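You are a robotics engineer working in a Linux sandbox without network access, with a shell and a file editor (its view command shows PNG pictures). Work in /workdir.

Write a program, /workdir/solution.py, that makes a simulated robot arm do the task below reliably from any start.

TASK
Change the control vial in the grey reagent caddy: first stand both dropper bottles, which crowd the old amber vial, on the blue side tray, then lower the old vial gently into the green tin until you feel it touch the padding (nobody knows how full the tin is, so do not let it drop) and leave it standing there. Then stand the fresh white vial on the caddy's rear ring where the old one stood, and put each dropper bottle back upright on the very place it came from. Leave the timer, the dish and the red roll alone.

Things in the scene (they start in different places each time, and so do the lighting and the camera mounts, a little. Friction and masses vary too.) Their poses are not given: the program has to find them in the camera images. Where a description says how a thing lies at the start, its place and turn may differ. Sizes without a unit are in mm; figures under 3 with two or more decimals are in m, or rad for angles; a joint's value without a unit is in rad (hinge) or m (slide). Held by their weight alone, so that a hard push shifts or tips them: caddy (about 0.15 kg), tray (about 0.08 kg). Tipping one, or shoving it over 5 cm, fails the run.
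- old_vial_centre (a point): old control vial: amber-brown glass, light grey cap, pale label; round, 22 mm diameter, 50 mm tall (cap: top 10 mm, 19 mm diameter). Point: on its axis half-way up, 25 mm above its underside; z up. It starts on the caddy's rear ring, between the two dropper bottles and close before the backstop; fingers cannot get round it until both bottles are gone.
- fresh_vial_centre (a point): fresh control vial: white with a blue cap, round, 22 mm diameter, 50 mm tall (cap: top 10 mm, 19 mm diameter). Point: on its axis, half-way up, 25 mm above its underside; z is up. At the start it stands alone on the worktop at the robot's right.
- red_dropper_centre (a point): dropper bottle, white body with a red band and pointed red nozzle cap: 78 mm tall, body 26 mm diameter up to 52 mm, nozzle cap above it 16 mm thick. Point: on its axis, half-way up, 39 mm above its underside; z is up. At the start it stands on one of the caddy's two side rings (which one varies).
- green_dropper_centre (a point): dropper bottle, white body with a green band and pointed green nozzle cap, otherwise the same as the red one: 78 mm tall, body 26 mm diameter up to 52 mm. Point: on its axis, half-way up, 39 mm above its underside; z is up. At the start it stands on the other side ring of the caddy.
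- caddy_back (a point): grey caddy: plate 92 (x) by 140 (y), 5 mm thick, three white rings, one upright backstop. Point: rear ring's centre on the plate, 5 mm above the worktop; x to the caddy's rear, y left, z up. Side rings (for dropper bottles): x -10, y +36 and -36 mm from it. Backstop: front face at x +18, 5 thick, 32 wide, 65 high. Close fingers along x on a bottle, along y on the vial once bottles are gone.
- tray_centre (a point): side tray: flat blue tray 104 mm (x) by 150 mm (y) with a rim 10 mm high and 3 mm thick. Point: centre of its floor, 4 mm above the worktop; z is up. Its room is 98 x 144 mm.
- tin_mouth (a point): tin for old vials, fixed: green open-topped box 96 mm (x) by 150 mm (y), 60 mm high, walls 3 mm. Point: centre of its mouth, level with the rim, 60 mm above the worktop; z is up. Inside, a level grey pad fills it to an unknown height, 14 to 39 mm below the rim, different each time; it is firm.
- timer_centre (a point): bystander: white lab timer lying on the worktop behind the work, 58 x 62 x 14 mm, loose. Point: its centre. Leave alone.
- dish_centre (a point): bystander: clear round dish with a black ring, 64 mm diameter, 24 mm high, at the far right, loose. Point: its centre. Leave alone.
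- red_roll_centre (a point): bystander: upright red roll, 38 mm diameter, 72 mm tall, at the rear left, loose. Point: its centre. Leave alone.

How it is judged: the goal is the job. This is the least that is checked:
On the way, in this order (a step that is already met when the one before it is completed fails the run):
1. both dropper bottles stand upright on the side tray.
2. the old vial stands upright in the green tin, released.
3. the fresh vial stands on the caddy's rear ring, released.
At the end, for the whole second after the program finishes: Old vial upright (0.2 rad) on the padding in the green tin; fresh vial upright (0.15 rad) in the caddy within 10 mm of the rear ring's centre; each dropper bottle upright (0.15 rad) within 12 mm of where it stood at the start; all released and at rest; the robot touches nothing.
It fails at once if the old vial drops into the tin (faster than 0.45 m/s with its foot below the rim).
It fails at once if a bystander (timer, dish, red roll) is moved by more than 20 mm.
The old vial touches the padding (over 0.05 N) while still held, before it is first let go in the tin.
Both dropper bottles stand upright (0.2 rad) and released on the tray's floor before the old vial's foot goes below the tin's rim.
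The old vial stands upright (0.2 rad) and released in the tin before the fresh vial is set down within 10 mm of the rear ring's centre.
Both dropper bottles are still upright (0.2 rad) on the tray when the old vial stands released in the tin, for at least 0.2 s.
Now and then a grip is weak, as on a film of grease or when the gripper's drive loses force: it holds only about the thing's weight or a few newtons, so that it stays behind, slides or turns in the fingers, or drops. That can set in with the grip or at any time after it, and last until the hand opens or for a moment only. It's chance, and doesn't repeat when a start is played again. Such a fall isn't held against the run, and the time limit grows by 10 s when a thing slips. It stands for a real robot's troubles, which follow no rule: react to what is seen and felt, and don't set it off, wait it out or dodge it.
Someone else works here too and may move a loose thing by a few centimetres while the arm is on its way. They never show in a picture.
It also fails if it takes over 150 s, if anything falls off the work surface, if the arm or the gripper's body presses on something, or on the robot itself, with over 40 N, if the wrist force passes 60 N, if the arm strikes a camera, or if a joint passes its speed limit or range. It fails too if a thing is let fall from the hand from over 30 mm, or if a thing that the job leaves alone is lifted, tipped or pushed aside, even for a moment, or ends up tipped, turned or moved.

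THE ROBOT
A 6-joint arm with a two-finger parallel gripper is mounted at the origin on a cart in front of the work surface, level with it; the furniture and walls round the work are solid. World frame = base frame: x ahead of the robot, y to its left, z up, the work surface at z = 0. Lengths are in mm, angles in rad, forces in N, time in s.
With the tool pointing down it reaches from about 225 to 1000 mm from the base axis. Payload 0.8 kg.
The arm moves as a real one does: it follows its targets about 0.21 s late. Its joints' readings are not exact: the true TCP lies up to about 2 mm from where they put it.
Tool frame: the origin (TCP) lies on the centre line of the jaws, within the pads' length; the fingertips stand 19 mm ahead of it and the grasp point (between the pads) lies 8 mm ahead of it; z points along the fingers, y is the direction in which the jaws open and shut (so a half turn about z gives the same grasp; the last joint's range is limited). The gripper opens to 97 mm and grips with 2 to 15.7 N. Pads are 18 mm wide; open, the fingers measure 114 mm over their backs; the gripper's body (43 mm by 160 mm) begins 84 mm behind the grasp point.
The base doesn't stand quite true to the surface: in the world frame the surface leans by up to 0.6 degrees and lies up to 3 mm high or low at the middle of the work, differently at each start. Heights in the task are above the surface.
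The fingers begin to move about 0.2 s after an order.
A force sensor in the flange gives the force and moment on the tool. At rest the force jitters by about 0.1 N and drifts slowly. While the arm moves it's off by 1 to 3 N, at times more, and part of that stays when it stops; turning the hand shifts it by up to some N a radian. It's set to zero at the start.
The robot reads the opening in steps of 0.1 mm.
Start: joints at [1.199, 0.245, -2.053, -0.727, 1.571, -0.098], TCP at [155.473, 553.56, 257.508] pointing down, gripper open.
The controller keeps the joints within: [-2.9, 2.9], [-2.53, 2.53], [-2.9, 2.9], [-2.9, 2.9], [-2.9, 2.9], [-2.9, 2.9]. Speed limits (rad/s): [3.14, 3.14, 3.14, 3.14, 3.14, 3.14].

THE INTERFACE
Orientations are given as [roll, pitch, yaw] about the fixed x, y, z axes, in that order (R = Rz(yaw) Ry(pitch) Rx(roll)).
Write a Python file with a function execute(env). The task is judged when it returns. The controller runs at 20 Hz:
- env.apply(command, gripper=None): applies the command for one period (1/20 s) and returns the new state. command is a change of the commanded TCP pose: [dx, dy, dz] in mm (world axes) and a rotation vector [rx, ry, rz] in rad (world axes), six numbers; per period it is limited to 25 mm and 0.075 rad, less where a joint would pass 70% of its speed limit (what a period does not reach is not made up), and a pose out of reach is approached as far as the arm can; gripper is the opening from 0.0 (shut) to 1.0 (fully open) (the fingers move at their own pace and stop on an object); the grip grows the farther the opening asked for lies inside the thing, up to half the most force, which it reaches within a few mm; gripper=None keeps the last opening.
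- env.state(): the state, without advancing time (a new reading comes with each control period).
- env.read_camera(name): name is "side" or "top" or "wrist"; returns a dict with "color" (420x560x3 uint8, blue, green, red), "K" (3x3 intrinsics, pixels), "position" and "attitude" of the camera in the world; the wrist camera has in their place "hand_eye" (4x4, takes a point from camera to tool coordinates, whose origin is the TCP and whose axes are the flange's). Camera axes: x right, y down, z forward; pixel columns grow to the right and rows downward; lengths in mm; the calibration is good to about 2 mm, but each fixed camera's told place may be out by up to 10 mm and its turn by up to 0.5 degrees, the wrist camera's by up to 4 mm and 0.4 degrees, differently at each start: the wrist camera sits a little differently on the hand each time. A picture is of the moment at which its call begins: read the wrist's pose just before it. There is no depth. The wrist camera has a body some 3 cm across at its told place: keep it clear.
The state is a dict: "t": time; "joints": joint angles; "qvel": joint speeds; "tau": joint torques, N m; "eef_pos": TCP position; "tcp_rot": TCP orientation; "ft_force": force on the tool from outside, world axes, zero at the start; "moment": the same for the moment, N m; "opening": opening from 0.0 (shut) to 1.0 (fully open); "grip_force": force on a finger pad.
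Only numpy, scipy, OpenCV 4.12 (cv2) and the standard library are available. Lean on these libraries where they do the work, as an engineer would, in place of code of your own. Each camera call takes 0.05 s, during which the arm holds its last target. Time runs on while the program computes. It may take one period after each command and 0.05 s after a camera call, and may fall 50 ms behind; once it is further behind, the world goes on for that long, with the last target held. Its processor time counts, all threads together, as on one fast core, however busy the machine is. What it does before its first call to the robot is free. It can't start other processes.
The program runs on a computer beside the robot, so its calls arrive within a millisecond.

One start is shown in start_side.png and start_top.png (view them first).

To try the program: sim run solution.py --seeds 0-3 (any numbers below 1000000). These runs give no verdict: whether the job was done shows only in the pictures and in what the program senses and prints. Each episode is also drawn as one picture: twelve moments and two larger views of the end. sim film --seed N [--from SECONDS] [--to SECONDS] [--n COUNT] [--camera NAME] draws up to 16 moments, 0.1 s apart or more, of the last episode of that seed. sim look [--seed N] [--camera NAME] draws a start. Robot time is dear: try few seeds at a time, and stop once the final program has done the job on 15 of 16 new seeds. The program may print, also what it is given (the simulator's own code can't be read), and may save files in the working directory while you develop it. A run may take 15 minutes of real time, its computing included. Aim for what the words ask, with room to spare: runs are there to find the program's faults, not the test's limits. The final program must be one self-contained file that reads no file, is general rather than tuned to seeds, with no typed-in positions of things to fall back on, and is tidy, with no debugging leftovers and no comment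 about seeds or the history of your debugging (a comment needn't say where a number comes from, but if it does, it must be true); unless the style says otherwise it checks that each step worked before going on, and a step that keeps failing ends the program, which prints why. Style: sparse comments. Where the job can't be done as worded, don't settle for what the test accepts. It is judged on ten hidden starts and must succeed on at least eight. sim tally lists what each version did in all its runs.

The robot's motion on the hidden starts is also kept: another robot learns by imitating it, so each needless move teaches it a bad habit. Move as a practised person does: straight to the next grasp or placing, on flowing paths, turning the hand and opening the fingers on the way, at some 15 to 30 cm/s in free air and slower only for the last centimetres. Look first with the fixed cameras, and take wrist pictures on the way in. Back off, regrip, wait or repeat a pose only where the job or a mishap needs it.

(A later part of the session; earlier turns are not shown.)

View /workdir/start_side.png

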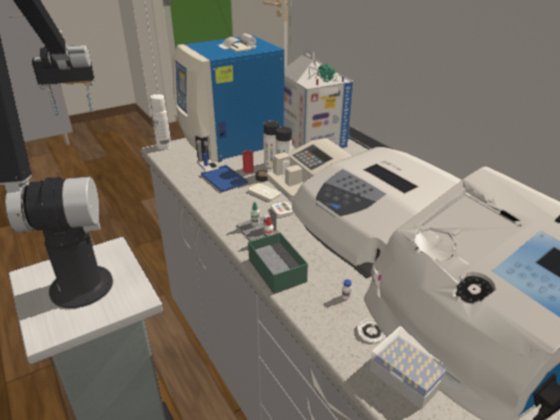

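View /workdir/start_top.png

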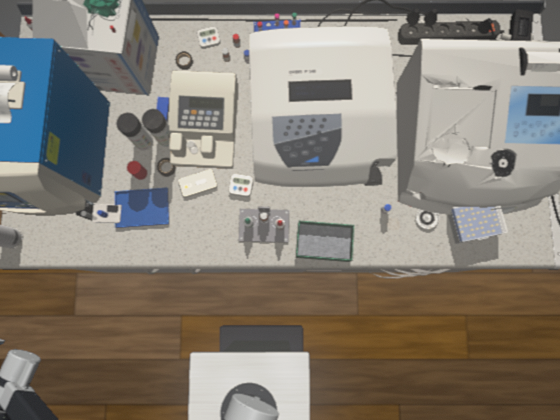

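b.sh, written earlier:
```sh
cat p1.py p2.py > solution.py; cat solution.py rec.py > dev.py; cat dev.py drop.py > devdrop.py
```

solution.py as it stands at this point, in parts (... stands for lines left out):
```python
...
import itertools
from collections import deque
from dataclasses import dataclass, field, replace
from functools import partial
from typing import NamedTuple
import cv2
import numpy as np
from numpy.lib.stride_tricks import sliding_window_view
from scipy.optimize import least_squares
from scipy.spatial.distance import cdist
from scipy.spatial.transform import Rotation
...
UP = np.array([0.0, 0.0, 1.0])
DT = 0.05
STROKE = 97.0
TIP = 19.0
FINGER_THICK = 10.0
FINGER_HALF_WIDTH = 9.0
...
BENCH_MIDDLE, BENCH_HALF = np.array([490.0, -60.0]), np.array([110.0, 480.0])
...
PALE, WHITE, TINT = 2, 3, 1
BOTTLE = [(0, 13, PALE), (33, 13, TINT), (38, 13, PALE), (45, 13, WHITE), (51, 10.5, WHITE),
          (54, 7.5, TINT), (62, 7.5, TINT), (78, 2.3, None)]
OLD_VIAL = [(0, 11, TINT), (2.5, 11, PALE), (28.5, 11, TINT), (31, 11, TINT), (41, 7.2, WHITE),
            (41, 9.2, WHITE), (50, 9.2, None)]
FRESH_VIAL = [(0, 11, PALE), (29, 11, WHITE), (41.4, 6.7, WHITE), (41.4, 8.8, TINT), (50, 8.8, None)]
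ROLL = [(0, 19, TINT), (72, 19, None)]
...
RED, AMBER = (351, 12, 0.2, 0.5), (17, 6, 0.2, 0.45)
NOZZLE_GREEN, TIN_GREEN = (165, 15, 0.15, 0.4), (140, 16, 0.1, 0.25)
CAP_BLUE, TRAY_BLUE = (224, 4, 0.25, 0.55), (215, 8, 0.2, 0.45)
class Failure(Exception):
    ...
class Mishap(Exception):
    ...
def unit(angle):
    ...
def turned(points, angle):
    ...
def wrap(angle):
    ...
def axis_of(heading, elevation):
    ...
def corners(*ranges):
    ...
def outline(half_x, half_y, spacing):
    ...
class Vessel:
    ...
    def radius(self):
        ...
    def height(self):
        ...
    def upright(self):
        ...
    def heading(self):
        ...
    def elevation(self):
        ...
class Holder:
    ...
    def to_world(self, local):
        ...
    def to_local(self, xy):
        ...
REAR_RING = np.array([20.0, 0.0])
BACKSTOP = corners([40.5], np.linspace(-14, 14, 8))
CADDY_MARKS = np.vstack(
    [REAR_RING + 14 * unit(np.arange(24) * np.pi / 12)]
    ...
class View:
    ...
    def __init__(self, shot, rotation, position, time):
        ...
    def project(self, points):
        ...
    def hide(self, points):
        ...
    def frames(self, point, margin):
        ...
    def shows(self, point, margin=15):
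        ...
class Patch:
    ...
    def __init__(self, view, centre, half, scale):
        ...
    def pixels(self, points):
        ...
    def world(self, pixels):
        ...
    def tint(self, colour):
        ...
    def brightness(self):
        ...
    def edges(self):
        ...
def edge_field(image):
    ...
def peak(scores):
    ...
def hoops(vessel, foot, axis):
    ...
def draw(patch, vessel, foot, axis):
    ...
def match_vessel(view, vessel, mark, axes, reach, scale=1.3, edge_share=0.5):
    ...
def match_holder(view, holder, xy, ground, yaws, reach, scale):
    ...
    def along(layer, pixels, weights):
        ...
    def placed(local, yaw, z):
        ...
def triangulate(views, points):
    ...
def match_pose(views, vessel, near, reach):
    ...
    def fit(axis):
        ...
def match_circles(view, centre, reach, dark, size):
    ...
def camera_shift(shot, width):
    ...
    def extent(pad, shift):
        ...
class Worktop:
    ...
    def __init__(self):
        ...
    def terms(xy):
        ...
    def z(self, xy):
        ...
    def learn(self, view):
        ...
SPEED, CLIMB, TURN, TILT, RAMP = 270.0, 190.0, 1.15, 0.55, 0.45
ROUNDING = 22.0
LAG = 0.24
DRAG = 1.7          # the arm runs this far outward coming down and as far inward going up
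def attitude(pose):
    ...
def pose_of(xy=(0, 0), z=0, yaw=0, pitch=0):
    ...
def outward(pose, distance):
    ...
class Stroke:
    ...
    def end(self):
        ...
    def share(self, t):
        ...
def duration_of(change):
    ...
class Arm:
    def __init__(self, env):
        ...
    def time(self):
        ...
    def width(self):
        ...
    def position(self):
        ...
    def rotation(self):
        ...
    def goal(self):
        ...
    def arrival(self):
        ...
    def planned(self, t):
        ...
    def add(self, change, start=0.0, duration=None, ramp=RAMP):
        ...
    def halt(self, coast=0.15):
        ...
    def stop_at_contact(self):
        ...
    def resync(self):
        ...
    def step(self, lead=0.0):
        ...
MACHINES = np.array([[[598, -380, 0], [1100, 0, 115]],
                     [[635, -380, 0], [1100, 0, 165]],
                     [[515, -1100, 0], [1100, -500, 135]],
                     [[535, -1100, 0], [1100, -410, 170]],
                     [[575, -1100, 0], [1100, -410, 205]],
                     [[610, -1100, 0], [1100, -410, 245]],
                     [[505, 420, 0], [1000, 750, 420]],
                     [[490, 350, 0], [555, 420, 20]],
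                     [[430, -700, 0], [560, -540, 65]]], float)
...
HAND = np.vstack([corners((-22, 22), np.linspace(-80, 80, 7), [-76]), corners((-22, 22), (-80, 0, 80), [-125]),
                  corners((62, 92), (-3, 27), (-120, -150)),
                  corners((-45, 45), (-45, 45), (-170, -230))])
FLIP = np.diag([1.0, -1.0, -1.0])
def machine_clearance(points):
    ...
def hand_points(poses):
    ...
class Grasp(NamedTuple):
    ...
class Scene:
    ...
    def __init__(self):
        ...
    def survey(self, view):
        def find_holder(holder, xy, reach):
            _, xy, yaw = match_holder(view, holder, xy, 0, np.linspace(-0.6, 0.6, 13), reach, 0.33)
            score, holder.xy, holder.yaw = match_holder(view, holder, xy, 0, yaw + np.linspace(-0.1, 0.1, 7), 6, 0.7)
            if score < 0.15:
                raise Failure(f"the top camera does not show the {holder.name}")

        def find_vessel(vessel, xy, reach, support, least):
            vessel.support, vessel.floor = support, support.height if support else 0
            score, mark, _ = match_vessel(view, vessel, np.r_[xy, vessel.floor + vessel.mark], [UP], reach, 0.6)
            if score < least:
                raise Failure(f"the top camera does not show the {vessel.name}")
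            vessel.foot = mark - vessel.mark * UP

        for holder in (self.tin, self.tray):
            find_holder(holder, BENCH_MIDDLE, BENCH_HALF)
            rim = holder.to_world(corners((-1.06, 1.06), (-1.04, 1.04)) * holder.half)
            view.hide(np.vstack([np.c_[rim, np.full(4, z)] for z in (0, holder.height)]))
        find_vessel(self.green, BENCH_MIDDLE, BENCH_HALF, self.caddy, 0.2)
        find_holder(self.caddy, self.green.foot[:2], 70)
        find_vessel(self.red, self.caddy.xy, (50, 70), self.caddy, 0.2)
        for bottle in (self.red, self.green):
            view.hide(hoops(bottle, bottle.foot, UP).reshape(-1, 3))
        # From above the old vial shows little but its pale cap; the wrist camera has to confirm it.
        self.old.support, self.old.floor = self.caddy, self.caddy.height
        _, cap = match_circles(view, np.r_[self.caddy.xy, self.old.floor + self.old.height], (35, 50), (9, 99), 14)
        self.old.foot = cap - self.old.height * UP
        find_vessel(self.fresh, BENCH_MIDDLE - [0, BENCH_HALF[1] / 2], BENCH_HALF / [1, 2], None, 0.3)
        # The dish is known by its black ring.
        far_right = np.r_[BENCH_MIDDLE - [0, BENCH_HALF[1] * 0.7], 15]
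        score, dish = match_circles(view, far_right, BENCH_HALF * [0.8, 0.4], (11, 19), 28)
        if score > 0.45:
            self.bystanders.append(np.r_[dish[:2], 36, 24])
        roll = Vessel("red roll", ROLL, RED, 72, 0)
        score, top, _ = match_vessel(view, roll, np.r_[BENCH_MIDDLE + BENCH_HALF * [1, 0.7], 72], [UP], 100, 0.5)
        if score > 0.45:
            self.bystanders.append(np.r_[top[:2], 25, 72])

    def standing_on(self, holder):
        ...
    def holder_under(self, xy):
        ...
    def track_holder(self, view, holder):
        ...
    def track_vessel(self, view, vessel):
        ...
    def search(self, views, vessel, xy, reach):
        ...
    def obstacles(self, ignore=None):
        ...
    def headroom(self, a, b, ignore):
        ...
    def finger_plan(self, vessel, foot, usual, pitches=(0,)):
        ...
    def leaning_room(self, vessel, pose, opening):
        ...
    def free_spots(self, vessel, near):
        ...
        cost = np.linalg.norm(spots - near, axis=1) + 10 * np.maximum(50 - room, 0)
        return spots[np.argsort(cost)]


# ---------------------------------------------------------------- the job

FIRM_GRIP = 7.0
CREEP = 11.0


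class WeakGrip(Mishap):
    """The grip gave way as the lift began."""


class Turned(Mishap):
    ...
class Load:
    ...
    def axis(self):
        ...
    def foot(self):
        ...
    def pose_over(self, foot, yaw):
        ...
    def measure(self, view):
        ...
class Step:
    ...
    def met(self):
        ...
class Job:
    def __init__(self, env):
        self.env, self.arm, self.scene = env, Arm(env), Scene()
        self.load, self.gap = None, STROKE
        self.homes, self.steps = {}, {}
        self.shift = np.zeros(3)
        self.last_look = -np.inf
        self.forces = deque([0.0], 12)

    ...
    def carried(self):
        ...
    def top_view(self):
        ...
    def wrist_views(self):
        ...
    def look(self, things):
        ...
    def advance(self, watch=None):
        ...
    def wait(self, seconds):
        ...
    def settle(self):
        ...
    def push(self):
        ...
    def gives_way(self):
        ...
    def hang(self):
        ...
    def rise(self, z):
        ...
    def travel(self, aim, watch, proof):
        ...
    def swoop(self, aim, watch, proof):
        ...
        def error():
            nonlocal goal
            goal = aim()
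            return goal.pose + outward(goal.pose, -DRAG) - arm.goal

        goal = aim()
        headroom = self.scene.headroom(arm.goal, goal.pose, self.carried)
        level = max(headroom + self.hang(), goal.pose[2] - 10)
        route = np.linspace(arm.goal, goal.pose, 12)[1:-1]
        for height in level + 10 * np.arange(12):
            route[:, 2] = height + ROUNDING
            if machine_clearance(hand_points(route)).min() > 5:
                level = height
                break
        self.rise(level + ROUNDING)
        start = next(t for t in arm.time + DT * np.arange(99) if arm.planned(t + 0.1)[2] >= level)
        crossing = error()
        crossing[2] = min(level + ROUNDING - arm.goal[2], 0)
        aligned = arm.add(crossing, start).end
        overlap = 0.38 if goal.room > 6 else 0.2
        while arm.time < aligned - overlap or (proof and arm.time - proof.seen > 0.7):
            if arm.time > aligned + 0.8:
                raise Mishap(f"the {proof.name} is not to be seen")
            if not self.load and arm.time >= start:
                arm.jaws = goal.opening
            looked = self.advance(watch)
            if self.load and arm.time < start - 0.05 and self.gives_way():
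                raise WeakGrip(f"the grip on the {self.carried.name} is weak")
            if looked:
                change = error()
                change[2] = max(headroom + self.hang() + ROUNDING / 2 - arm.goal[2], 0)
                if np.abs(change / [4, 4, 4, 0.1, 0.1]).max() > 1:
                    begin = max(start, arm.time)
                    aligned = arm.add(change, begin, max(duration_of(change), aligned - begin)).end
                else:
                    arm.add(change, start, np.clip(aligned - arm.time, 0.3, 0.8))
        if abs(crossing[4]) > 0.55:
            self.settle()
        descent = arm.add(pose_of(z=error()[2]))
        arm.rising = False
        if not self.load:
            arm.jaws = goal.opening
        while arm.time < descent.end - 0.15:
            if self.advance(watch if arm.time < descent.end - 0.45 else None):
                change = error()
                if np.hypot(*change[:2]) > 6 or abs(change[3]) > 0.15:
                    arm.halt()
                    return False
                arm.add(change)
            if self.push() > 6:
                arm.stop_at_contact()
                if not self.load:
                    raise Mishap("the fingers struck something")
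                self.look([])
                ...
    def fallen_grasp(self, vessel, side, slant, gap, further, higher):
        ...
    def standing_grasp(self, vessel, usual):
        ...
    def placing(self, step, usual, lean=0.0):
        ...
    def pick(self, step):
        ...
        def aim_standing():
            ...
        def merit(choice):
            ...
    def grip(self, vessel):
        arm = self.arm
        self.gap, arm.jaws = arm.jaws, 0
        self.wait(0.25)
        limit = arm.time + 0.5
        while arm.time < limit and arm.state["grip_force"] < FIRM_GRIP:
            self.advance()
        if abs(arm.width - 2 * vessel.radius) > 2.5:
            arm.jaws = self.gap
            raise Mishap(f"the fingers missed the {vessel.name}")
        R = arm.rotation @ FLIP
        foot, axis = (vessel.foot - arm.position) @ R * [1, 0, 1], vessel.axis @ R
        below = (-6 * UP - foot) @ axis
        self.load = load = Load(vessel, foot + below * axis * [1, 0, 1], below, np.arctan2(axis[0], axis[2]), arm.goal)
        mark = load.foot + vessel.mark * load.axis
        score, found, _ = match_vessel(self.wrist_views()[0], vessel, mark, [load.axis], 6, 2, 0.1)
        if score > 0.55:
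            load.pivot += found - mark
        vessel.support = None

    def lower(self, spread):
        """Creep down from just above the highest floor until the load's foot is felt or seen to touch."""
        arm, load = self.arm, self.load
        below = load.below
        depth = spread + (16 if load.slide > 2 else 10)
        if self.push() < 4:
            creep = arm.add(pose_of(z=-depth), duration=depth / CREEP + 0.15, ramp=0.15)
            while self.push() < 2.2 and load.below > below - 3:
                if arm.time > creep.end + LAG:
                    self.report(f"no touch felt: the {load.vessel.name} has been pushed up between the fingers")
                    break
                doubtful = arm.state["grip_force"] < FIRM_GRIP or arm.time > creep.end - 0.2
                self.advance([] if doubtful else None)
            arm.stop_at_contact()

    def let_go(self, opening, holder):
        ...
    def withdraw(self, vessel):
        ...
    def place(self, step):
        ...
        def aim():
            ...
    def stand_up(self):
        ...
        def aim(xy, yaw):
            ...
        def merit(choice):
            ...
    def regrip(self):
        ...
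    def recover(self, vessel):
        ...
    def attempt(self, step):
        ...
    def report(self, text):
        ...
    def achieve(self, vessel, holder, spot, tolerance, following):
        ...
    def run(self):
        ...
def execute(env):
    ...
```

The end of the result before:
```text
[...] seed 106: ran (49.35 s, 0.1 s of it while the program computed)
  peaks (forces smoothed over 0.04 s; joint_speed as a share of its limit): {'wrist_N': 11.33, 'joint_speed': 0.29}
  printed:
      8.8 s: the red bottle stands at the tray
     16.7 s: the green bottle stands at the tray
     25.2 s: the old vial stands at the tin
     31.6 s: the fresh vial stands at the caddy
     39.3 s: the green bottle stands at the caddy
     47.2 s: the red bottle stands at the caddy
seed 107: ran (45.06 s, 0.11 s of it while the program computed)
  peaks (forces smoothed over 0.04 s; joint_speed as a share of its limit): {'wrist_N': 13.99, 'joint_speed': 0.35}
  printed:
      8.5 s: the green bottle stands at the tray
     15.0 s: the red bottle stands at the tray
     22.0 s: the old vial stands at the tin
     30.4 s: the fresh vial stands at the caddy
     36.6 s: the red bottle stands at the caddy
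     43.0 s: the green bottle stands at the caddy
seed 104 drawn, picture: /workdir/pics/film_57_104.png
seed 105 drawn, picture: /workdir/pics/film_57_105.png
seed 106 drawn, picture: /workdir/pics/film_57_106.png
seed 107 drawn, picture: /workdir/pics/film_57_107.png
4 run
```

```bash
cd /workdir && sim run solution.py --seeds 108-111 2>&1 | tee f3.log
```

```text
seed 108: stopped at 26.34 s: the force at the wrist passed 60 N (26.34 s, 2.09 s of it while the program computed)
  peaks (forces smoothed over 0.04 s; joint_speed as a share of its limit): {'wrist_N': 60.02, 'joint_speed': 0.52}; upsets: ['tray was moved 27 mm at 2.5 s']
  printed:
      8.4 s: the red bottle stands at the tray
     14.8 s: the green bottle stands at the tray
     16.6 s: the fingers struck something
     21.9 s: the fingers struck something
     26.3 s: the fingers struck something
seed 109: ran (48.41 s, 2.86 s of it while the program computed)
  peaks (forces smoothed over 0.04 s; joint_speed as a share of its limit): {'wrist_N': 55.96, 'joint_speed': 0.43}
  printed:
     10.5 s: the green bottle stands at the tray
     19.2 s: the red bottle stands at the tray
     22.3 s: the fingers struck something
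     26.4 s: the fingers struck something
     30.7 s: the fingers struck something
     35.0 s: the fingers struck something
     39.4 s: the fingers struck something
     43.6 s: the fingers struck something
    Stopped: the old vial does not get to the tin
seed 110: ran (49.35 s, 0.05 s of it while the program computed)
  peaks (forces smoothed over 0.04 s; joint_speed as a share of its limit): {'wrist_N': 13.25, 'joint_speed': 0.3}
  printed:
      8.6 s: the red bottle stands at the tray
     17.0 s: the green bottle stands at the tray
     24.4 s: the old vial stands at the tin
     31.1 s: the fresh vial stands at the caddy
     39.0 s: the green bottle stands at the caddy
     47.2 s: the red bottle stands at the caddy
seed 111: ran (50.48 s, 0.08 s of it while the program computed)
  peaks (forces smoothed over 0.04 s; joint_speed as a share of its limit): {'wrist_N': 9.99, 'joint_speed': 0.34}
  printed:
      9.4 s: the green bottle stands at the tray
     17.9 s: the red bottle stands at the tray
     25.3 s: the old vial stands at the tin
     32.0 s: the fresh vial stands at the caddy
     40.1 s: the red bottle stands at the caddy
     48.4 s: the green bottle stands at the caddy
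seed 108 drawn, picture: /workdir/pics/film_61_108.png
seed 109 drawn, picture: /workdir/pics/film_61_109.png
seed 110 drawn, picture: /workdir/pics/film_61_110.png
seed 111 drawn, picture: /workdir/pics/film_61_111.png
4 run
```

```bash
cd /workdir && sim film --seed 108 --from 15.2 --to 16.9 --n 12 --camera wrist; sim film --seed 109 --from 20.4 --to 22.6 --n 12 --camera wrist
```

View /workdir/pics/film_61_109.png

View /workdir/pics/film_61_108.png

```text
picture: /workdir/pics/part_0_108.png
picture: /workdir/pics/part_1_109.png
```

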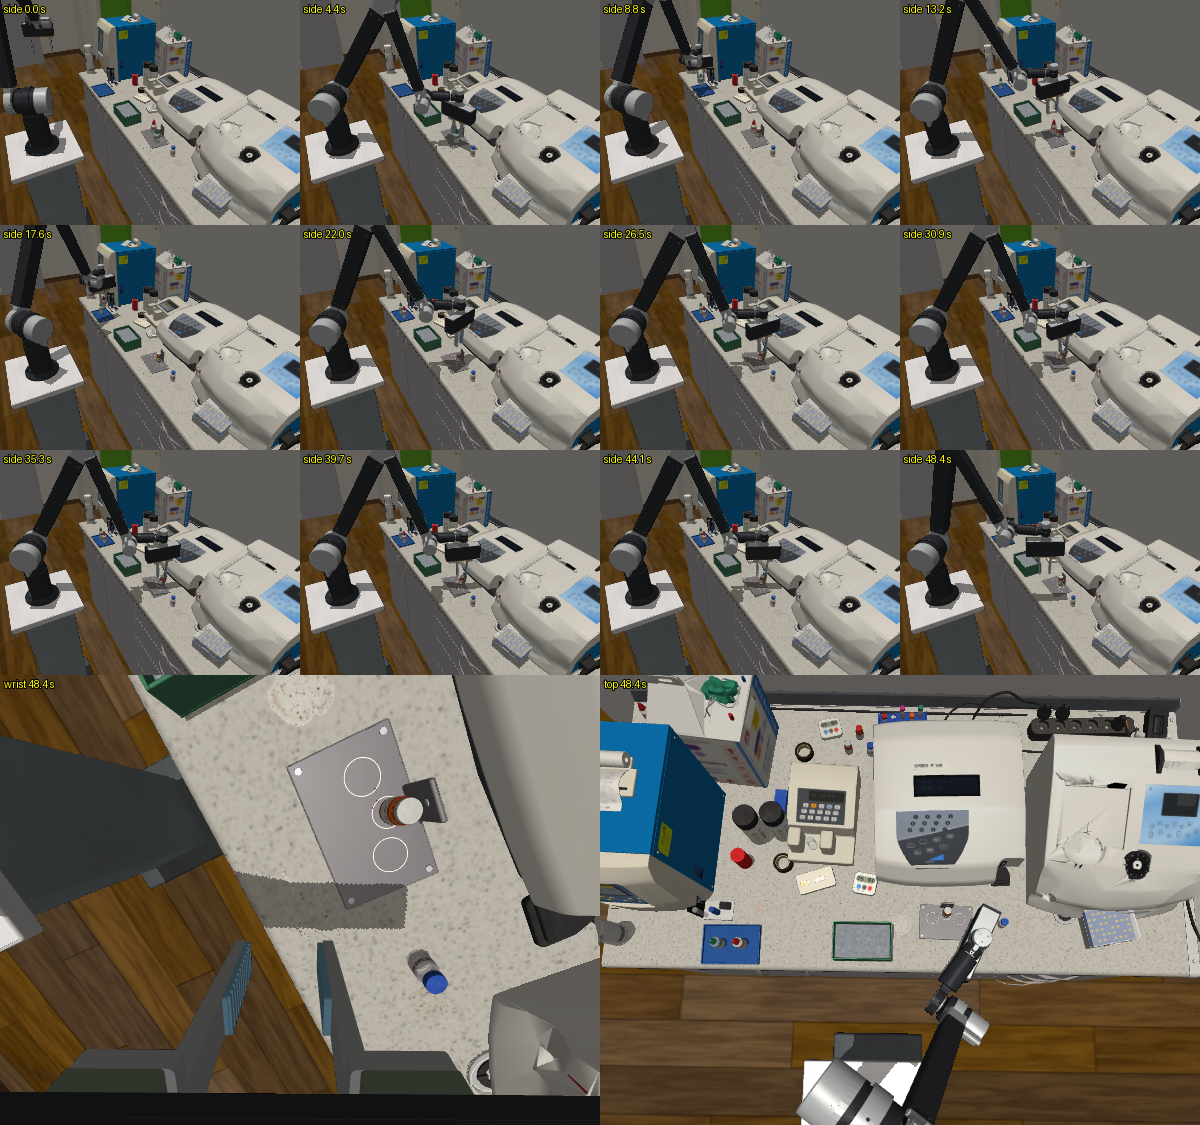

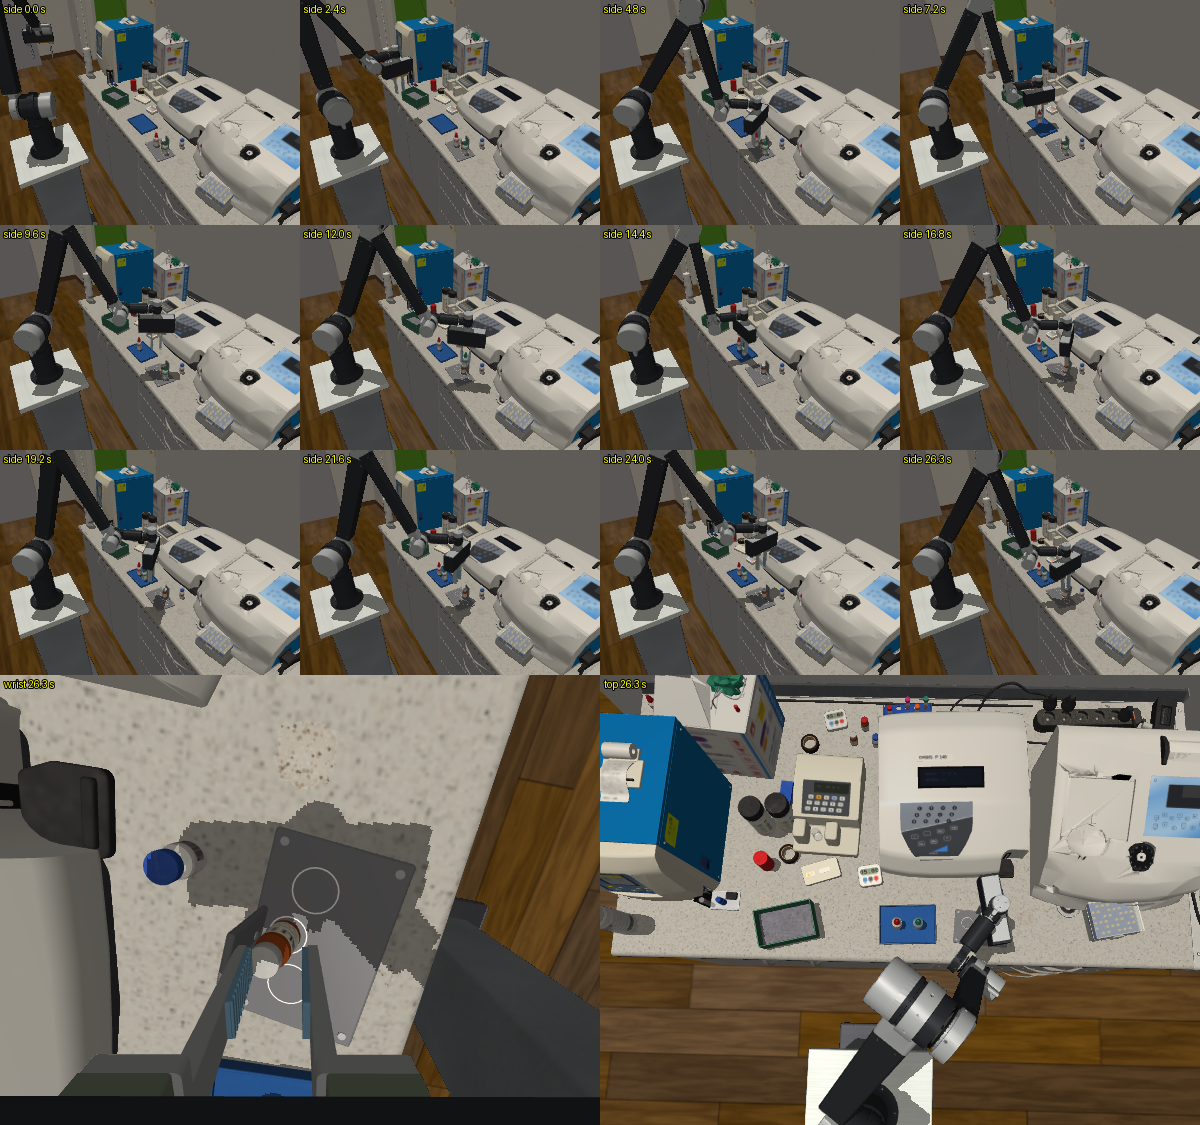

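```bash
cd /workdir && sim run dev.py --seeds 108-109 2>&1 | tee f4.log; cat show.py
```

```text
seed 108: stopped at 25.85 s: the force at the wrist passed 60 N (25.85 s, 1.59 s of it while the program computed)
  peaks (forces smoothed over 0.04 s; joint_speed as a share of its limit): {'wrist_N': 62.71, 'joint_speed': 0.52}; upsets: ['tray was moved 27 mm at 2.6 s']
  printed:
       floor 4.4 open 42 yaw 1.44 err [-0.7  0.6] spot [ 0. 28.]
      8.4 s: the red bottle stands at the tray
       floor 4.8 open 42 yaw 0.00 err [-0.3  0.4] spot [  0. -28.]
     14.8 s: the green bottle stands at the tray
     16.6 s: the fingers struck something
     21.5 s: the fingers struck something
     25.8 s: the fingers struck something
seed 109: ran (48.79 s, 3.29 s of it while the program computed)
  peaks (forces smoothed over 0.04 s; joint_speed as a share of its limit): {'wrist_N': 56.02, 'joint_speed': 0.49}
  printed:
       floor -0.5 open 42 yaw 1.47 err [-1.  -0.4] spot [ 0. 28.]
     10.5 s: the green bottle stands at the tray
       floor 3.0 open 42 yaw 1.75 err [-0.5 -0. ] spot [  0. -28.]
     19.3 s: the red bottle stands at the tray
     22.4 s: the fingers struck something
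     26.6 s: the fingers struck something
     30.8 s: the fingers struck something
     35.1 s: the fingers struck something
     39.5 s: the fingers struck something
     43.8 s: the fingers struck something
    Stopped: the old vial does not get to the tin
    tag 31589043
seed 108 drawn, picture: /workdir/pics/film_63_108.png
seed 109 drawn, picture: /workdir/pics/film_63_109.png
2 run
import pickle,sys,cv2,numpy as np
np.set_printoptions(precision=1,suppress=True,linewidth=200)
d=pickle.load(open('d/r%s.pkl'%sys.argv[1],'rb'));a,b=map(float,sys.argv[2:4]);mode=sys.argv[4]
if 'l' in mode:
  for s,c,g in d['L']:
    if a<=s['t']<=b: print('%.2f'%s['t'],s['eef_pos'],'%.2f'%s['tcp_rot'][2],c[:3],'F',s['ft_force'],'w %.1f/%.0f g %.1f'%(s['opening']*97,g*97,s['grip_force']))
if 'm' in mode:
  for t,n,r in d['LOG']:
    if a<=t<=b: print('%.2f'%t,n,'%.2f'%r[0],r[1],np.round(r[2],2).tolist())
if 'i' in mode:
    I=[(s,c) for s,c,n in d['I'] if a<=s['t']<=b];I=[I[i] for i in np.unique(np.linspace(0,len(I)-1,12).round().astype(int))];ims=[]
    for s,c in I:
        im=cv2.imdecode(c['color'],1);cv2.putText(im,'%.2f'%s['t'],(5,20),0,.7,(0,0,255),2);ims.append(im)
    ims+=[ims[0]*0]*(-len(ims)%4)
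    cv2.imwrite('pics/z.png',np.vstack([np.hstack(ims[i:i+4]) for i in range(0,len(ims),4)]))
```

```bash
cd /workdir && python3 show.py 31589043 0 22.5 m | grep -E "caddy|old vial" | awk 'NR<8 || NR%2==0 || $1>19'; python3 show.py 31589043 19 22.8 l | awk 'NR%2==0'; python3 show.py 31589043 20 22.4 i
```

View /workdir/pics/z.png

```text
0.00 caddy 0.39 [ 489.7 -218.6] -0.1
0.00 caddy 0.39 [ 490.  -218.9] -0.1
3.21 caddy 0.68 [ 494.  -209.3] -0.11
3.21 old vial 0.64 [ 514.2 -211.    51.3] [0.0, 0.0, 1.0]
3.46 caddy 0.76 [ 494.3 -208.4] -0.11
3.46 old vial 0.76 [ 514.1 -209.3   51.3] [0.0, 0.0, 1.0]
3.71 caddy 0.72 [ 494.8 -206.2] -0.12
3.71 old vial 0.75 [ 514.4 -208.2   51.3] [0.0, 0.0, 1.0]
3.96 old vial 0.77 [ 514.2 -208.    51.3] [0.0, 0.0, 1.0]
13.01 old vial 0.54 [ 513.3 -207.7   54.6] [0.0, 0.0, 1.0]
13.26 old vial 0.63 [ 513.7 -207.3   54.6] [0.0, 0.0, 1.0]
13.51 old vial 0.59 [ 513.8 -207.3   54.6] [0.0, 0.0, 1.0]
21.51 caddy 0.64 [ 493.6 -205. ] -0.11
21.51 old vial 0.77 [ 513.6 -207.5   54.7] [0.0, 0.0, 1.0]
21.76 caddy 0.79 [ 494.2 -205.2] -0.11
21.76 old vial 0.69 [ 514.1 -207.2   54.7] [0.0, 0.0, 1.0]
22.01 caddy 0.80 [ 494.5 -205.2] -0.11
22.01 old vial 0.74 [ 514.1 -207.1   54.7] [0.0, 0.0, 1.0]
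19.06 [440.2 334.8  41.8] 1.75 [0.8 0.6 3.2] F [ 0.1 -1.2  0.3] w 41.1/42 g 0.0
19.16 [439.7 334.5  43.7] 1.75 [0.1 0.1 6.3] F [ 0.5 -1.8 -0.1] w 41.9/42 g 0.0
19.26 [439.5 334.3  50.1] 1.75 [ 0.   0.  13.4] F [ 0.7 -2.2 -0.6] w 42.0/42 g 0.0
19.41 [440.8 335.2  69.7] 1.75 [ 0.  -0.2  9. ] F [ 0.5 -1.1  0.3] w 42.0/28 g 0.0
19.51 [441.1 335.3  85.5] 1.75 [ 0.6 -4.5  9.6] F [ 0.2 -1.2 -0.8] w 42.0/28 g 0.0
19.66 [440.6 334.8 110.3] 1.75 [ 1.1 -8.9  2.2] F [-0.1 -1.4  0.1] w 32.9/28 g 0.0
19.76 [443.8 329.3 123.4] 1.76 [  2.4 -18.9   0.3] F [-0.4 -0.4 -0.3] w 28.6/28 g 0.0
19.91 [449.4 304.  133. ] 1.77 [  1.7 -13.4  -0. ] F [-0.6 -0.8 -0.5] w 28.0/28 g 0.0
20.01 [451.8 280.6 134. ] 1.77 [  2.5 -20.1  -0. ] F [ 0.3 -1.2  0.5] w 28.0/28 g 0.0
20.16 [457.  241.6 134.7] 1.78 [  1.7 -13.4  -0. ] F [ 0.6 -1.7 -0.2] w 28.0/28 g 0.0
20.26 [460.6 215.5 134.8] 1.79 [  2.5 -20.1  -0. ] F [ 0.3 -2.2  1.9] w 28.0/28 g 0.0
20.41 [466.  175.1 134.8] 1.80 [  1.7 -13.4  -0. ] F [-0.5 -1.   0.3] w 28.0/28 g 0.0
20.51 [469.5 148.7 134.9] 1.81 [  2.5 -20.1  -0. ] F [-0.9 -0.6  0.8] w 28.0/28 g 0.0
20.66 [474.8 108.2 134.9] 1.82 [  1.7 -13.4  -0. ] F [ 0.3 -1.6 -0. ] w 28.0/28 g 0.0
20.76 [478.3  81.8 134.9] 1.82 [  2.5 -20.1  -0. ] F [-0.6 -1.3  0.8] w 28.0/28 g 0.0
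20.91 [483.2  41.3 134.9] 1.83 [  1.7 -13.4  -0. ] F [-0.5 -1.4  0.6] w 28.0/28 g 0.0
21.01 [484.7  15.2 134.9] 1.84 [  2.5 -20.1  -0. ] F [ 0.1 -0.8 -0.2] w 28.0/28 g 0.0
21.16 [488.9 -25.  136.8] 1.85 [  1.7 -13.4  -0. ] F [ 0.6 -1.2  1.4] w 28.0/28 g 0.0
21.26 [492.5 -51.2 137.4] 1.86 [  2.5 -20.1  -0. ] F [-0.3 -2.7 -0.2] w 28.0/28 g 0.0
21.41 [498.  -91.5 137.6] 1.87 [  1.7 -13.4  -0. ] F [-0.6 -0.7 -0.5] w 28.0/28 g 0.0
21.51 [ 501.4 -117.7  137.6] 1.87 [  2.2 -17.1  -0. ] F [-0.2 -1.2 -0.2] w 28.0/28 g 0.0
21.66 [ 506.7 -156.2  137.7] 1.88 [ 0.7 -5.8 -0. ] F [-0.2 -1.9 -1.1] w 28.0/28 g 0.0
21.76 [ 509.  -176.2  137.7] 1.89 [ 0.2 -2.3 -1.5] F [-0.4 -1.7  0.5] w 28.0/28 g 0.0
21.91 [ 511.5 -195.3  136.2] 1.89 [ 0.1  0.1 -4.8] F [ 0.5 -2.6  0.7] w 28.0/28 g 0.0
22.01 [ 511.7 -200.9  131. ] 1.89 [  0.1   0.  -12. ] F [ 0.2 -2.   0. ] w 28.0/28 g 0.0
22.16 [ 513.4 -204.9  115.7] 1.89 [ 0.   0.  -9.5] F [ 0.3 -1.6  0.6] w 28.0/28 g 0.0
22.26 [ 515.6 -206.6  101.8] 1.89 [ 0.   0.  -8.3] F [-0.  -1.8 -0. ] w 28.0/28 g 0.0
22.36 [ 519.3 -207.9   87.3] 1.89 [ 0.   0.  -5.6] F [-2.8  4.4 37.5] w 28.0/28 g 19.5
22.46 [ 531.9 -209.7   85.3] 1.89 [ 0.   0.  13.9] F [10.2 11.4 55.6] w 28.6/36 g 28.1
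22.56 [ 530.5 -209.6   85.9] 1.89 [0. 0. 0.] F [ 6.2  8.4 37.6] w 29.0/36 g 19.0
22.66 [ 523.5 -209.7   87.3] 1.89 [0. 0. 0.] F [ 0.5  0.9 14.8] w 34.7/36 g 7.4
22.76 [ 519.4 -209.3   87.9] 1.89 [ 0.5 -0.2  0.8] F [-0.4 -3.3  9.4] w 35.8/36 g 4.2
```

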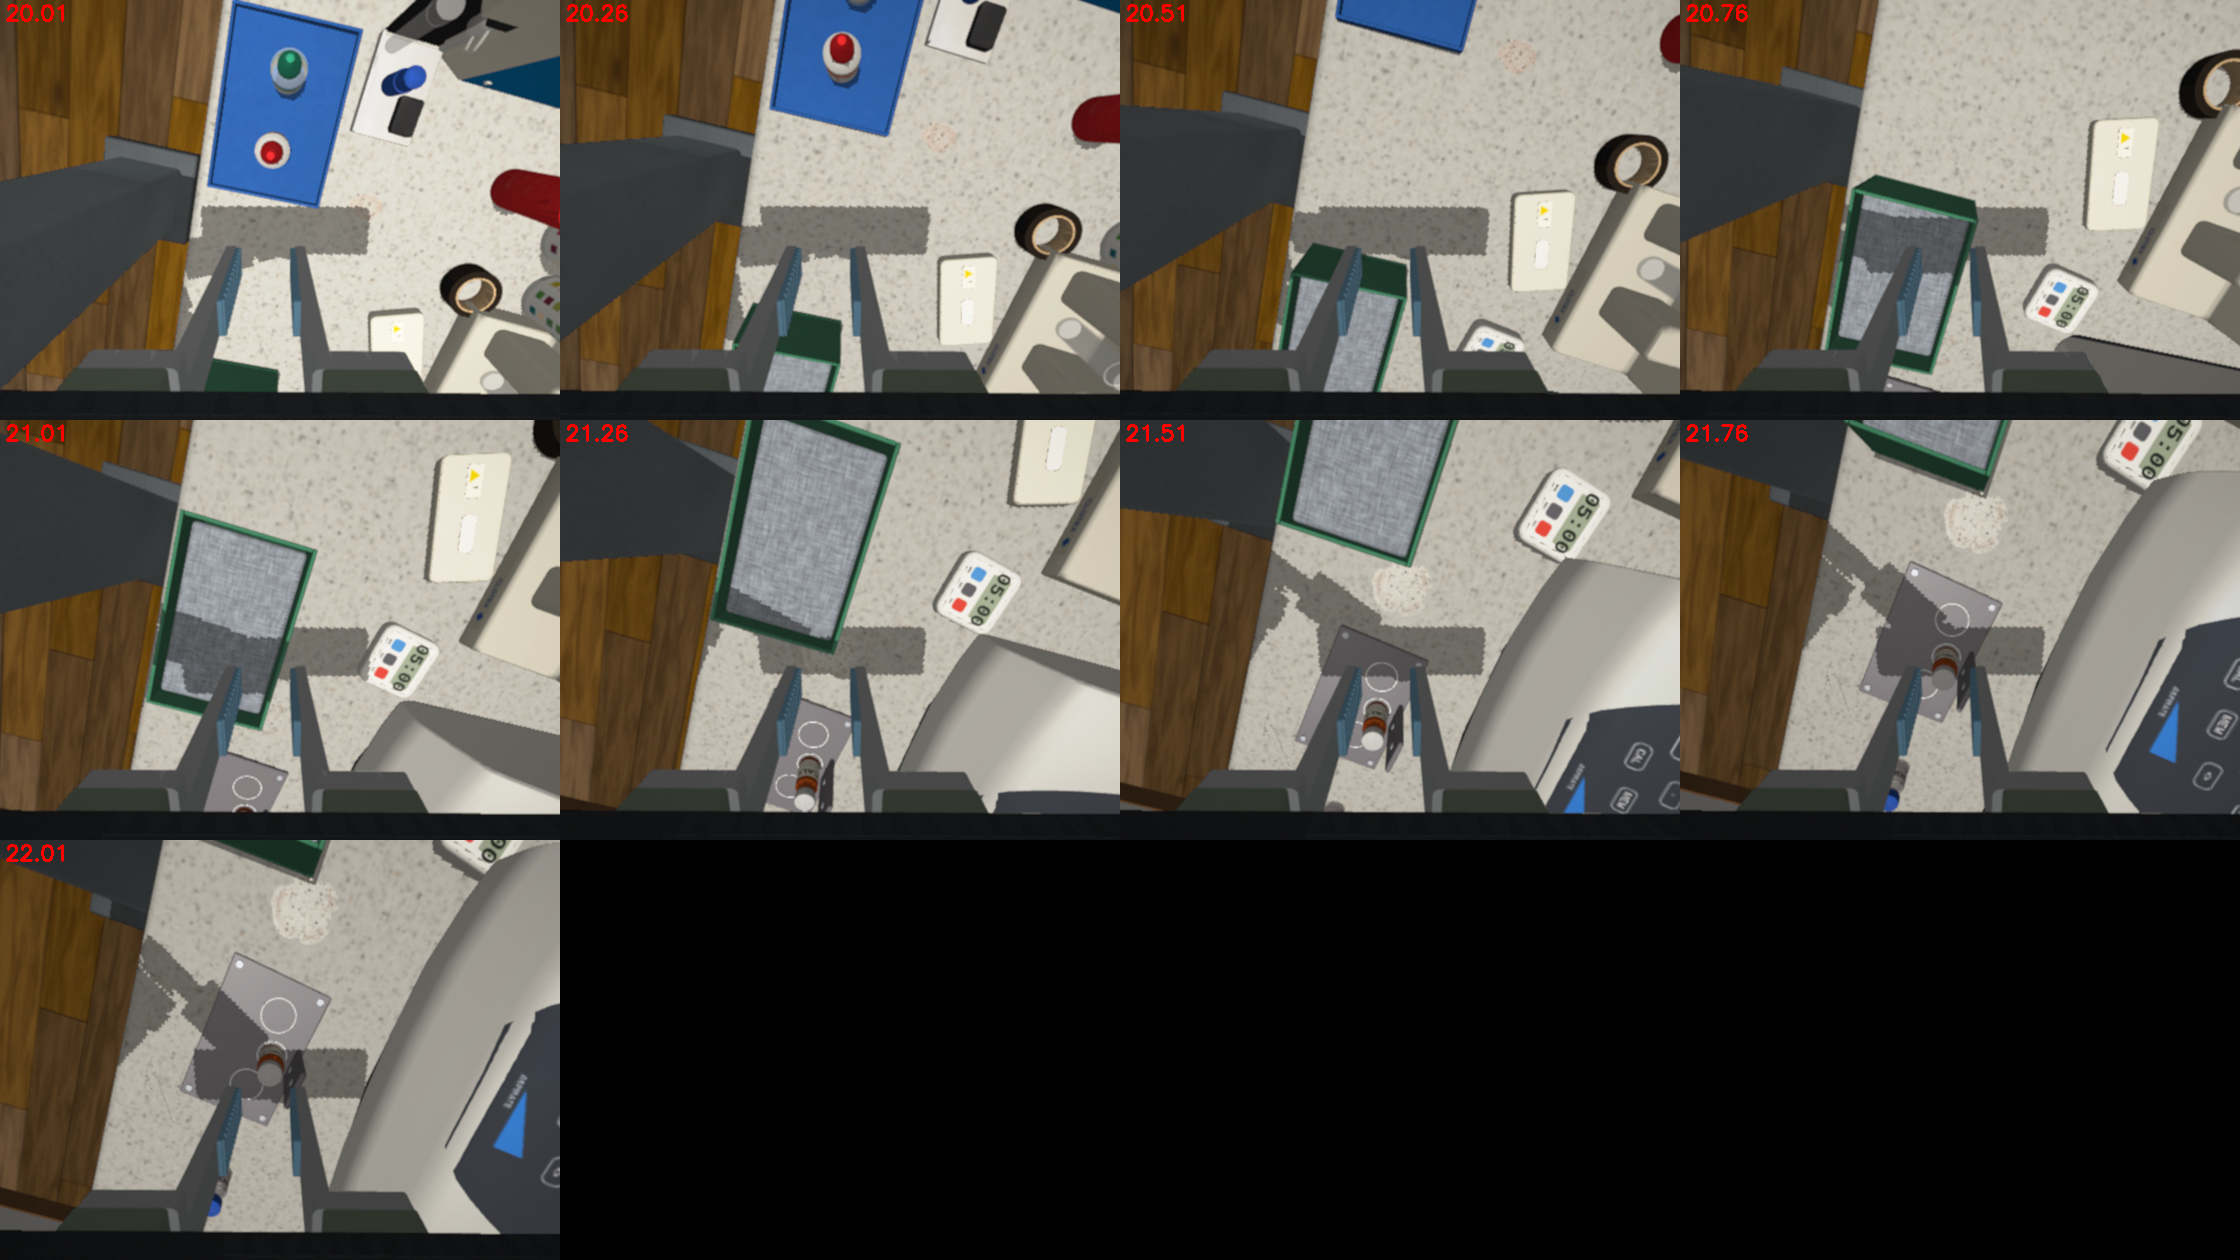

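```bash
cd /workdir && cat > ov3.py <<'E'
import pickle,glob,os,sys,numpy as np,solution as S,cv2
from solution import *
np.set_printoptions(precision=1,suppress=True,linewidth=200)
got={};mc=S.match_circles
def m2(*a):
    r=mc(*a);got[a[-1]]=r;return r
S.match_circles=m2
seen=set()
for f in sorted(glob.glob('d/r*.pkl'),key=os.path.getmtime)[-int(sys.argv[1]):]:
    d=pickle.load(open(f,'rb'));c=d['I'][0][1];c['color']=cv2.imdecode(c['color'],1)
    k=tuple(np.round(c['position'],2))
    if k in seen: continue
    seen.add(k)
    v=View(c,Rotation.from_euler('xyz',c['attitude']).as_matrix(),c['position'],0)
    sc=Scene();sc.survey(v)
    print(f,'dish %.2f'%got[28][0],got[28][1],'old',sc.old.foot,'fresh',sc.fresh.foot,sc.bystanders)
    if len(sys.argv)>2:
        p=v.project(np.r_[500,-400,0]).astype(int);cv2.imwrite('pics/z.png',cv2.resize(v.image[p[1]-60:p[1]+60,p[0]-100:p[0]+100],None,fx=5,fy=5,interpolation=cv2.INTER_CUBIC))
E
python3 ov3.py 1 x
```

View /workdir/pics/z.png

```text
d/r31589043.pkl dish 0.58 [ 519.9 -223.9   15. ] old [ 510.2 -220.1    5. ] fresh [ 501.9 -361.5    0. ] [array([ 519.9, -223.9,   36. ,   24. ]), array([656.5, 327.8,  25. ,  72. ])]
```

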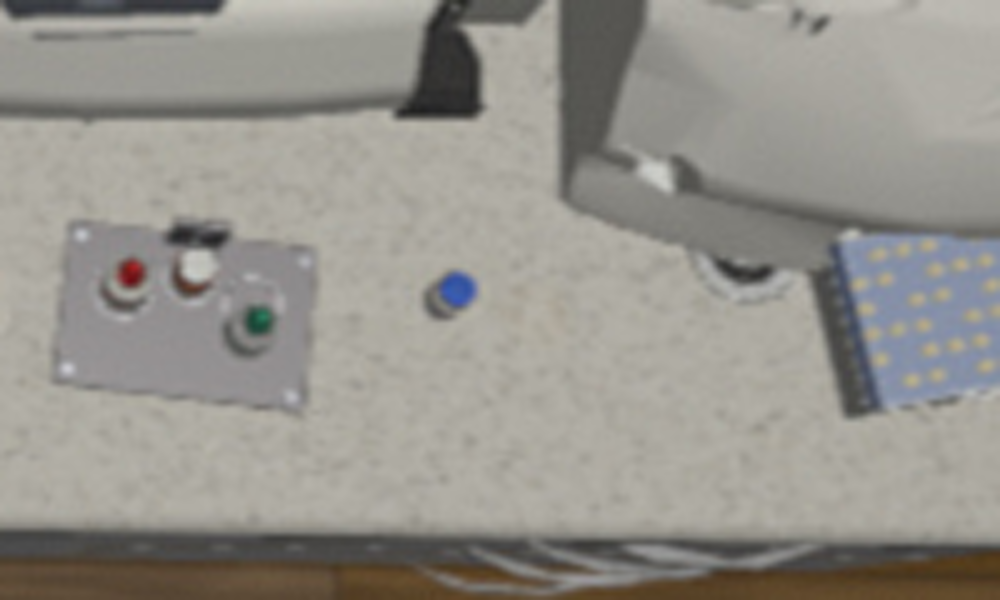

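```bash
cd /workdir && python3 - <<'E'
s=open('p2.py').read()
def rep(a,b):
    global s
    assert s.count(a)==1,a
    s=s.replace(a,b)
rep('''        for holder in (self.tin, self.tray):
            find_holder(holder, BENCH_MIDDLE, BENCH_HALF)
            rim = holder.to_world(corners((-1.06, 1.06), (-1.04, 1.04)) * holder.half)
            view.hide(np.vstack([np.c_[rim, np.full(4, z)] for z in (0, holder.height)]))
''','''        def mask(xy, half, yaw, height):
            rim = xy + turned(corners((-1, 1), (-1, 1)) * half, yaw)
            view.hide(np.vstack([np.c_[rim, np.full(4, z)] for z in (0, height)]))

        # What has been found is masked, so that it cannot be taken for something else.
        for holder in (self.tin, self.tray):
            find_holder(holder, BENCH_MIDDLE, BENCH_HALF)
            mask(holder.xy, np.add(holder.half, 3), holder.yaw, holder.height)
''')
rep('''        # The dish is known by its black ring.
''','''        mask(self.caddy.xy, np.add(self.caddy.half, 20), self.caddy.yaw, 70)
        mask(self.fresh.foot[:2], 30, 0, self.fresh.height)
        # The dish is known by its black ring.
''')
rep('''        if score > 0.45:
            self.bystanders.append(np.r_[dish[:2], 36, 24])''','''        if score > 0.55:
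            self.bystanders.append(np.r_[dish[:2], 36, 24])''')
rep('''        descent = arm.add(pose_of(z=error()[2]))
''','''        drop = pose_of(z=error()[2])
        descent = arm.add(drop, duration=abs(drop[2]) / WARY + RAMP if self.struck or goal.room < 1.5 else None)
''')
rep('''                if not self.load:
                    raise Mishap("the fingers struck something")
''','''                if not self.load:
                    self.struck = True
                    raise Mishap("the fingers struck something")
''')
rep("CREEP = 11.0\n","CREEP, WARY = 11.0, 40.0\n")
rep("        self.load, self.gap = None, STROKE\n","        self.load, self.gap, self.struck = None, STROKE, False\n")
rep("        vessel.support = None\n\n    def lower","        vessel.support, self.struck = None, False\n\n    def lower")
rep("        depth = spread + (16 if load.slide > 2 else 10)\n","        depth = spread + 16\n")
rep('''                doubtful = arm.state["grip_force"] < FIRM_GRIP or arm.time > creep.end - 0.2
                self.advance([] if doubtful else None)
''','''                overdue = arm.time > creep.start + (spread + 10) / CREEP
                self.advance([] if overdue or arm.state["grip_force"] < FIRM_GRIP else None)
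''')
open('p2.py','w').write(s)
E
sh b.sh; python3 ov3.py 90
```

```text
d/r28059860.pkl dish 0.83 [ 502.3 -493.3   15. ] old [468.5 305.3   5. ] fresh [ 458.5 -419.     0. ] [array([ 502.3, -493.3,   36. ,   24. ]), array([614.1, 316.6,  25. ,  72. ])]
d/r28067489.pkl dish 0.76 [ 527.5 -480.    15. ] old [ 462.2 -201.3    5. ] fresh [ 537.4 -329.8    0. ] [array([ 527.5, -480. ,   36. ,   24. ]), array([656.2, 337.5,  25. ,  72. ])]
d/r28370310.pkl dish 0.74 [ 522.5 -506.1   15. ] old [501.5 237.4   5. ] fresh [ 429.6 -468.     0. ] [array([ 522.5, -506.1,   36. ,   24. ]), array([627. , 317.9,  25. ,  72. ])]
d/r28433815.pkl dish 0.84 [ 520.8 -490.1   15. ] old [509.7  94.7   5. ] fresh [ 456.6 -435.6    0. ] [array([ 520.8, -490.1,   36. ,   24. ]), array([613.5, 373.7,  25. ,  72. ])]
d/r28757623.pkl dish 0.75 [ 506.2 -502.5   15. ] old [475.3   2.1   5. ] fresh [ 458.9 -342.6    0. ] [array([ 506.2, -502.5,   36. ,   24. ]), array([643.6, 308.3,  25. ,  72. ])]
d/r28757709.pkl dish 0.85 [ 492.3 -517.    15. ] old [460.3 -73.9   5. ] fresh [ 533.7 -247.1    0. ] [array([ 492.3, -517. ,   36. ,   24. ]), array([645.3, 310.7,  25. ,  72. ])]
d/r28759439.pkl dish 0.87 [ 494.6 -476.3   15. ] old [515.2 -99.4   5. ] fresh [ 522.3 -372.9    0. ] [array([ 494.6, -476.3,   36. ,   24. ]), array([620.4, 331.7,  25. ,  72. ])]
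d/r28850732.pkl dish 0.89 [ 476.2 -495.6   15. ] old [ 498.  -259.1    5. ] fresh [ 411.2 -446.7    0. ] [array([ 476.2, -495.6,   36. ,   24. ]), array([628. , 326.6,  25. ,  72. ])]
d/r28858721.pkl dish 0.86 [ 446.4 -462.7   15. ] old [ 497.9 -279.4    5. ] fresh [ 417.  -334.6    0. ] [array([ 446.4, -462.7,   36. ,   24. ]), array([638.1, 315.2,  25. ,  72. ])]
d/r28921860.pkl dish 0.86 [ 459.6 -512.3   15. ] old [447.9 123.7   5. ] fresh [ 436.8 -409.     0. ] [array([ 459.6, -512.3,   36. ,   24. ]), array([633.7, 304.4,  25. ,  72. ])]
d/r28941867.pkl dish 0.81 [ 528.3 -463.7   15. ] old [ 515.3 -178.4    5. ] fresh [ 452. -395.    0.] [array([ 528.3, -463.7,   36. ,   24. ]), array([628.7, 308.6,  25. ,  72. ])]
d/r29232390.pkl dish 0.63 [ 526.9 -491.1   15. ] old [ 502.6 -126.1    5. ] fresh [ 398.1 -403.2    0. ] [array([ 526.9, -491.1,   36. ,   24. ]), array([617.4, 348.1,  25. ,  72. ])]
d/r29262983.pkl dish 0.87 [ 489.2 -484.4   15. ] old [498.2 259.7   5. ] fresh [ 502.2 -378.9    0. ] [array([ 489.2, -484.4,   36. ,   24. ]), array([606.2, 340.6,  25. ,  72. ])]
d/r29283168.pkl dish 0.85 [ 516.8 -485.9   15. ] old [510.6 218.    5. ] fresh [ 564.7 -337.7    0. ] [array([ 516.8, -485.9,   36. ,   24. ]), array([670.2, 344. ,  25. ,  72. ])]
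d/r29885069.pkl dish 0.86 [ 444.5 -419.1   15. ] old [428.3 -40.5   5. ] fresh [ 492.3 -488.8    0. ] [array([ 444.5, -419.1,   36. ,   24. ]), array([574.4, 274.5,  25. ,  72. ])]
d/r29892195.pkl dish 0.65 [ 524.1 -501.4   15. ] old [ 466.2 -206.7    5. ] fresh [ 417.3 -370.4    0. ] [array([ 524.1, -501.4,   36. ,   24. ]), array([635.1, 342.5,  25. ,  72. ])]
d/r30249049.pkl dish 0.75 [ 515.4 -496.9   15. ] old [ 468.8 -199.6    5. ] fresh [ 445.2 -355.5    0. ] [array([ 515.4, -496.9,   36. ,   24. ]), array([626. , 357.6,  25. ,  72. ])]
d/r30635294.pkl dish 0.80 [ 457.1 -499.7   15. ] old [470.1 -64.8   5. ] fresh [ 403.8 -309.     0. ] [array([ 457.1, -499.7,   36. ,   24. ]), array([600.5, 359.8,  25. ,  72. ])]
d/r30640847.pkl dish 0.89 [ 484.1 -493.5   15. ] old [501.  -81.1   5. ] fresh [ 405.7 -436.2    0. ] [array([ 484.1, -493.5,   36. ,   24. ]), array([627.4, 310.1,  25. ,  72. ])]
d/r30700229.pkl dish 0.88 [ 473.3 -469.9   15. ] old [477.7  94.8   5. ] fresh [ 526. -273.    0.] [array([ 473.3, -469.9,   36. ,   24. ]), array([656.9, 332.5,  25. ,  72. ])]
d/r30706533.pkl dish 0.70 [ 535.3 -478.1   15. ] old [461.  290.1   5. ] fresh [ 452.3 -433.     0. ] [array([ 535.3, -478.1,   36. ,   24. ]), array([627.4, 339.5,  25. ,  72. ])]
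d/r30740935.pkl dish 0.86 [ 458.6 -479.4   15. ] old [478.6 -79.5   5. ] fresh [ 481.6 -383.5    0. ] [array([ 458.6, -479.4,   36. ,   24. ]), array([639.5, 362.3,  25. ,  72. ])]
d/r30776288.pkl dish 0.85 [ 479.8 -523.    15. ] old [ 466.8 -184.1    5. ] fresh [ 417.2 -449.2    0. ] [array([ 479.8, -523. ,   36. ,   24. ]), array([623.7, 345.8,  25. ,  72. ])]
d/r30789020.pkl dish 0.86 [ 539.6 -369.2   15. ] old [526.5  38.3   5. ] fresh [ 505.3 -458.5    0. ] [array([ 539.6, -369.2,   36. ,   24. ]), array([627.3, 303.8,  25. ,  72. ])]
d/r31589043.pkl dish 0.47 [ 532.1 -531.    15. ] old [ 510.2 -220.1    5. ] fresh [ 501.9 -361.5    0. ] [array([656.5, 327.8,  25. ,  72. ])]
```

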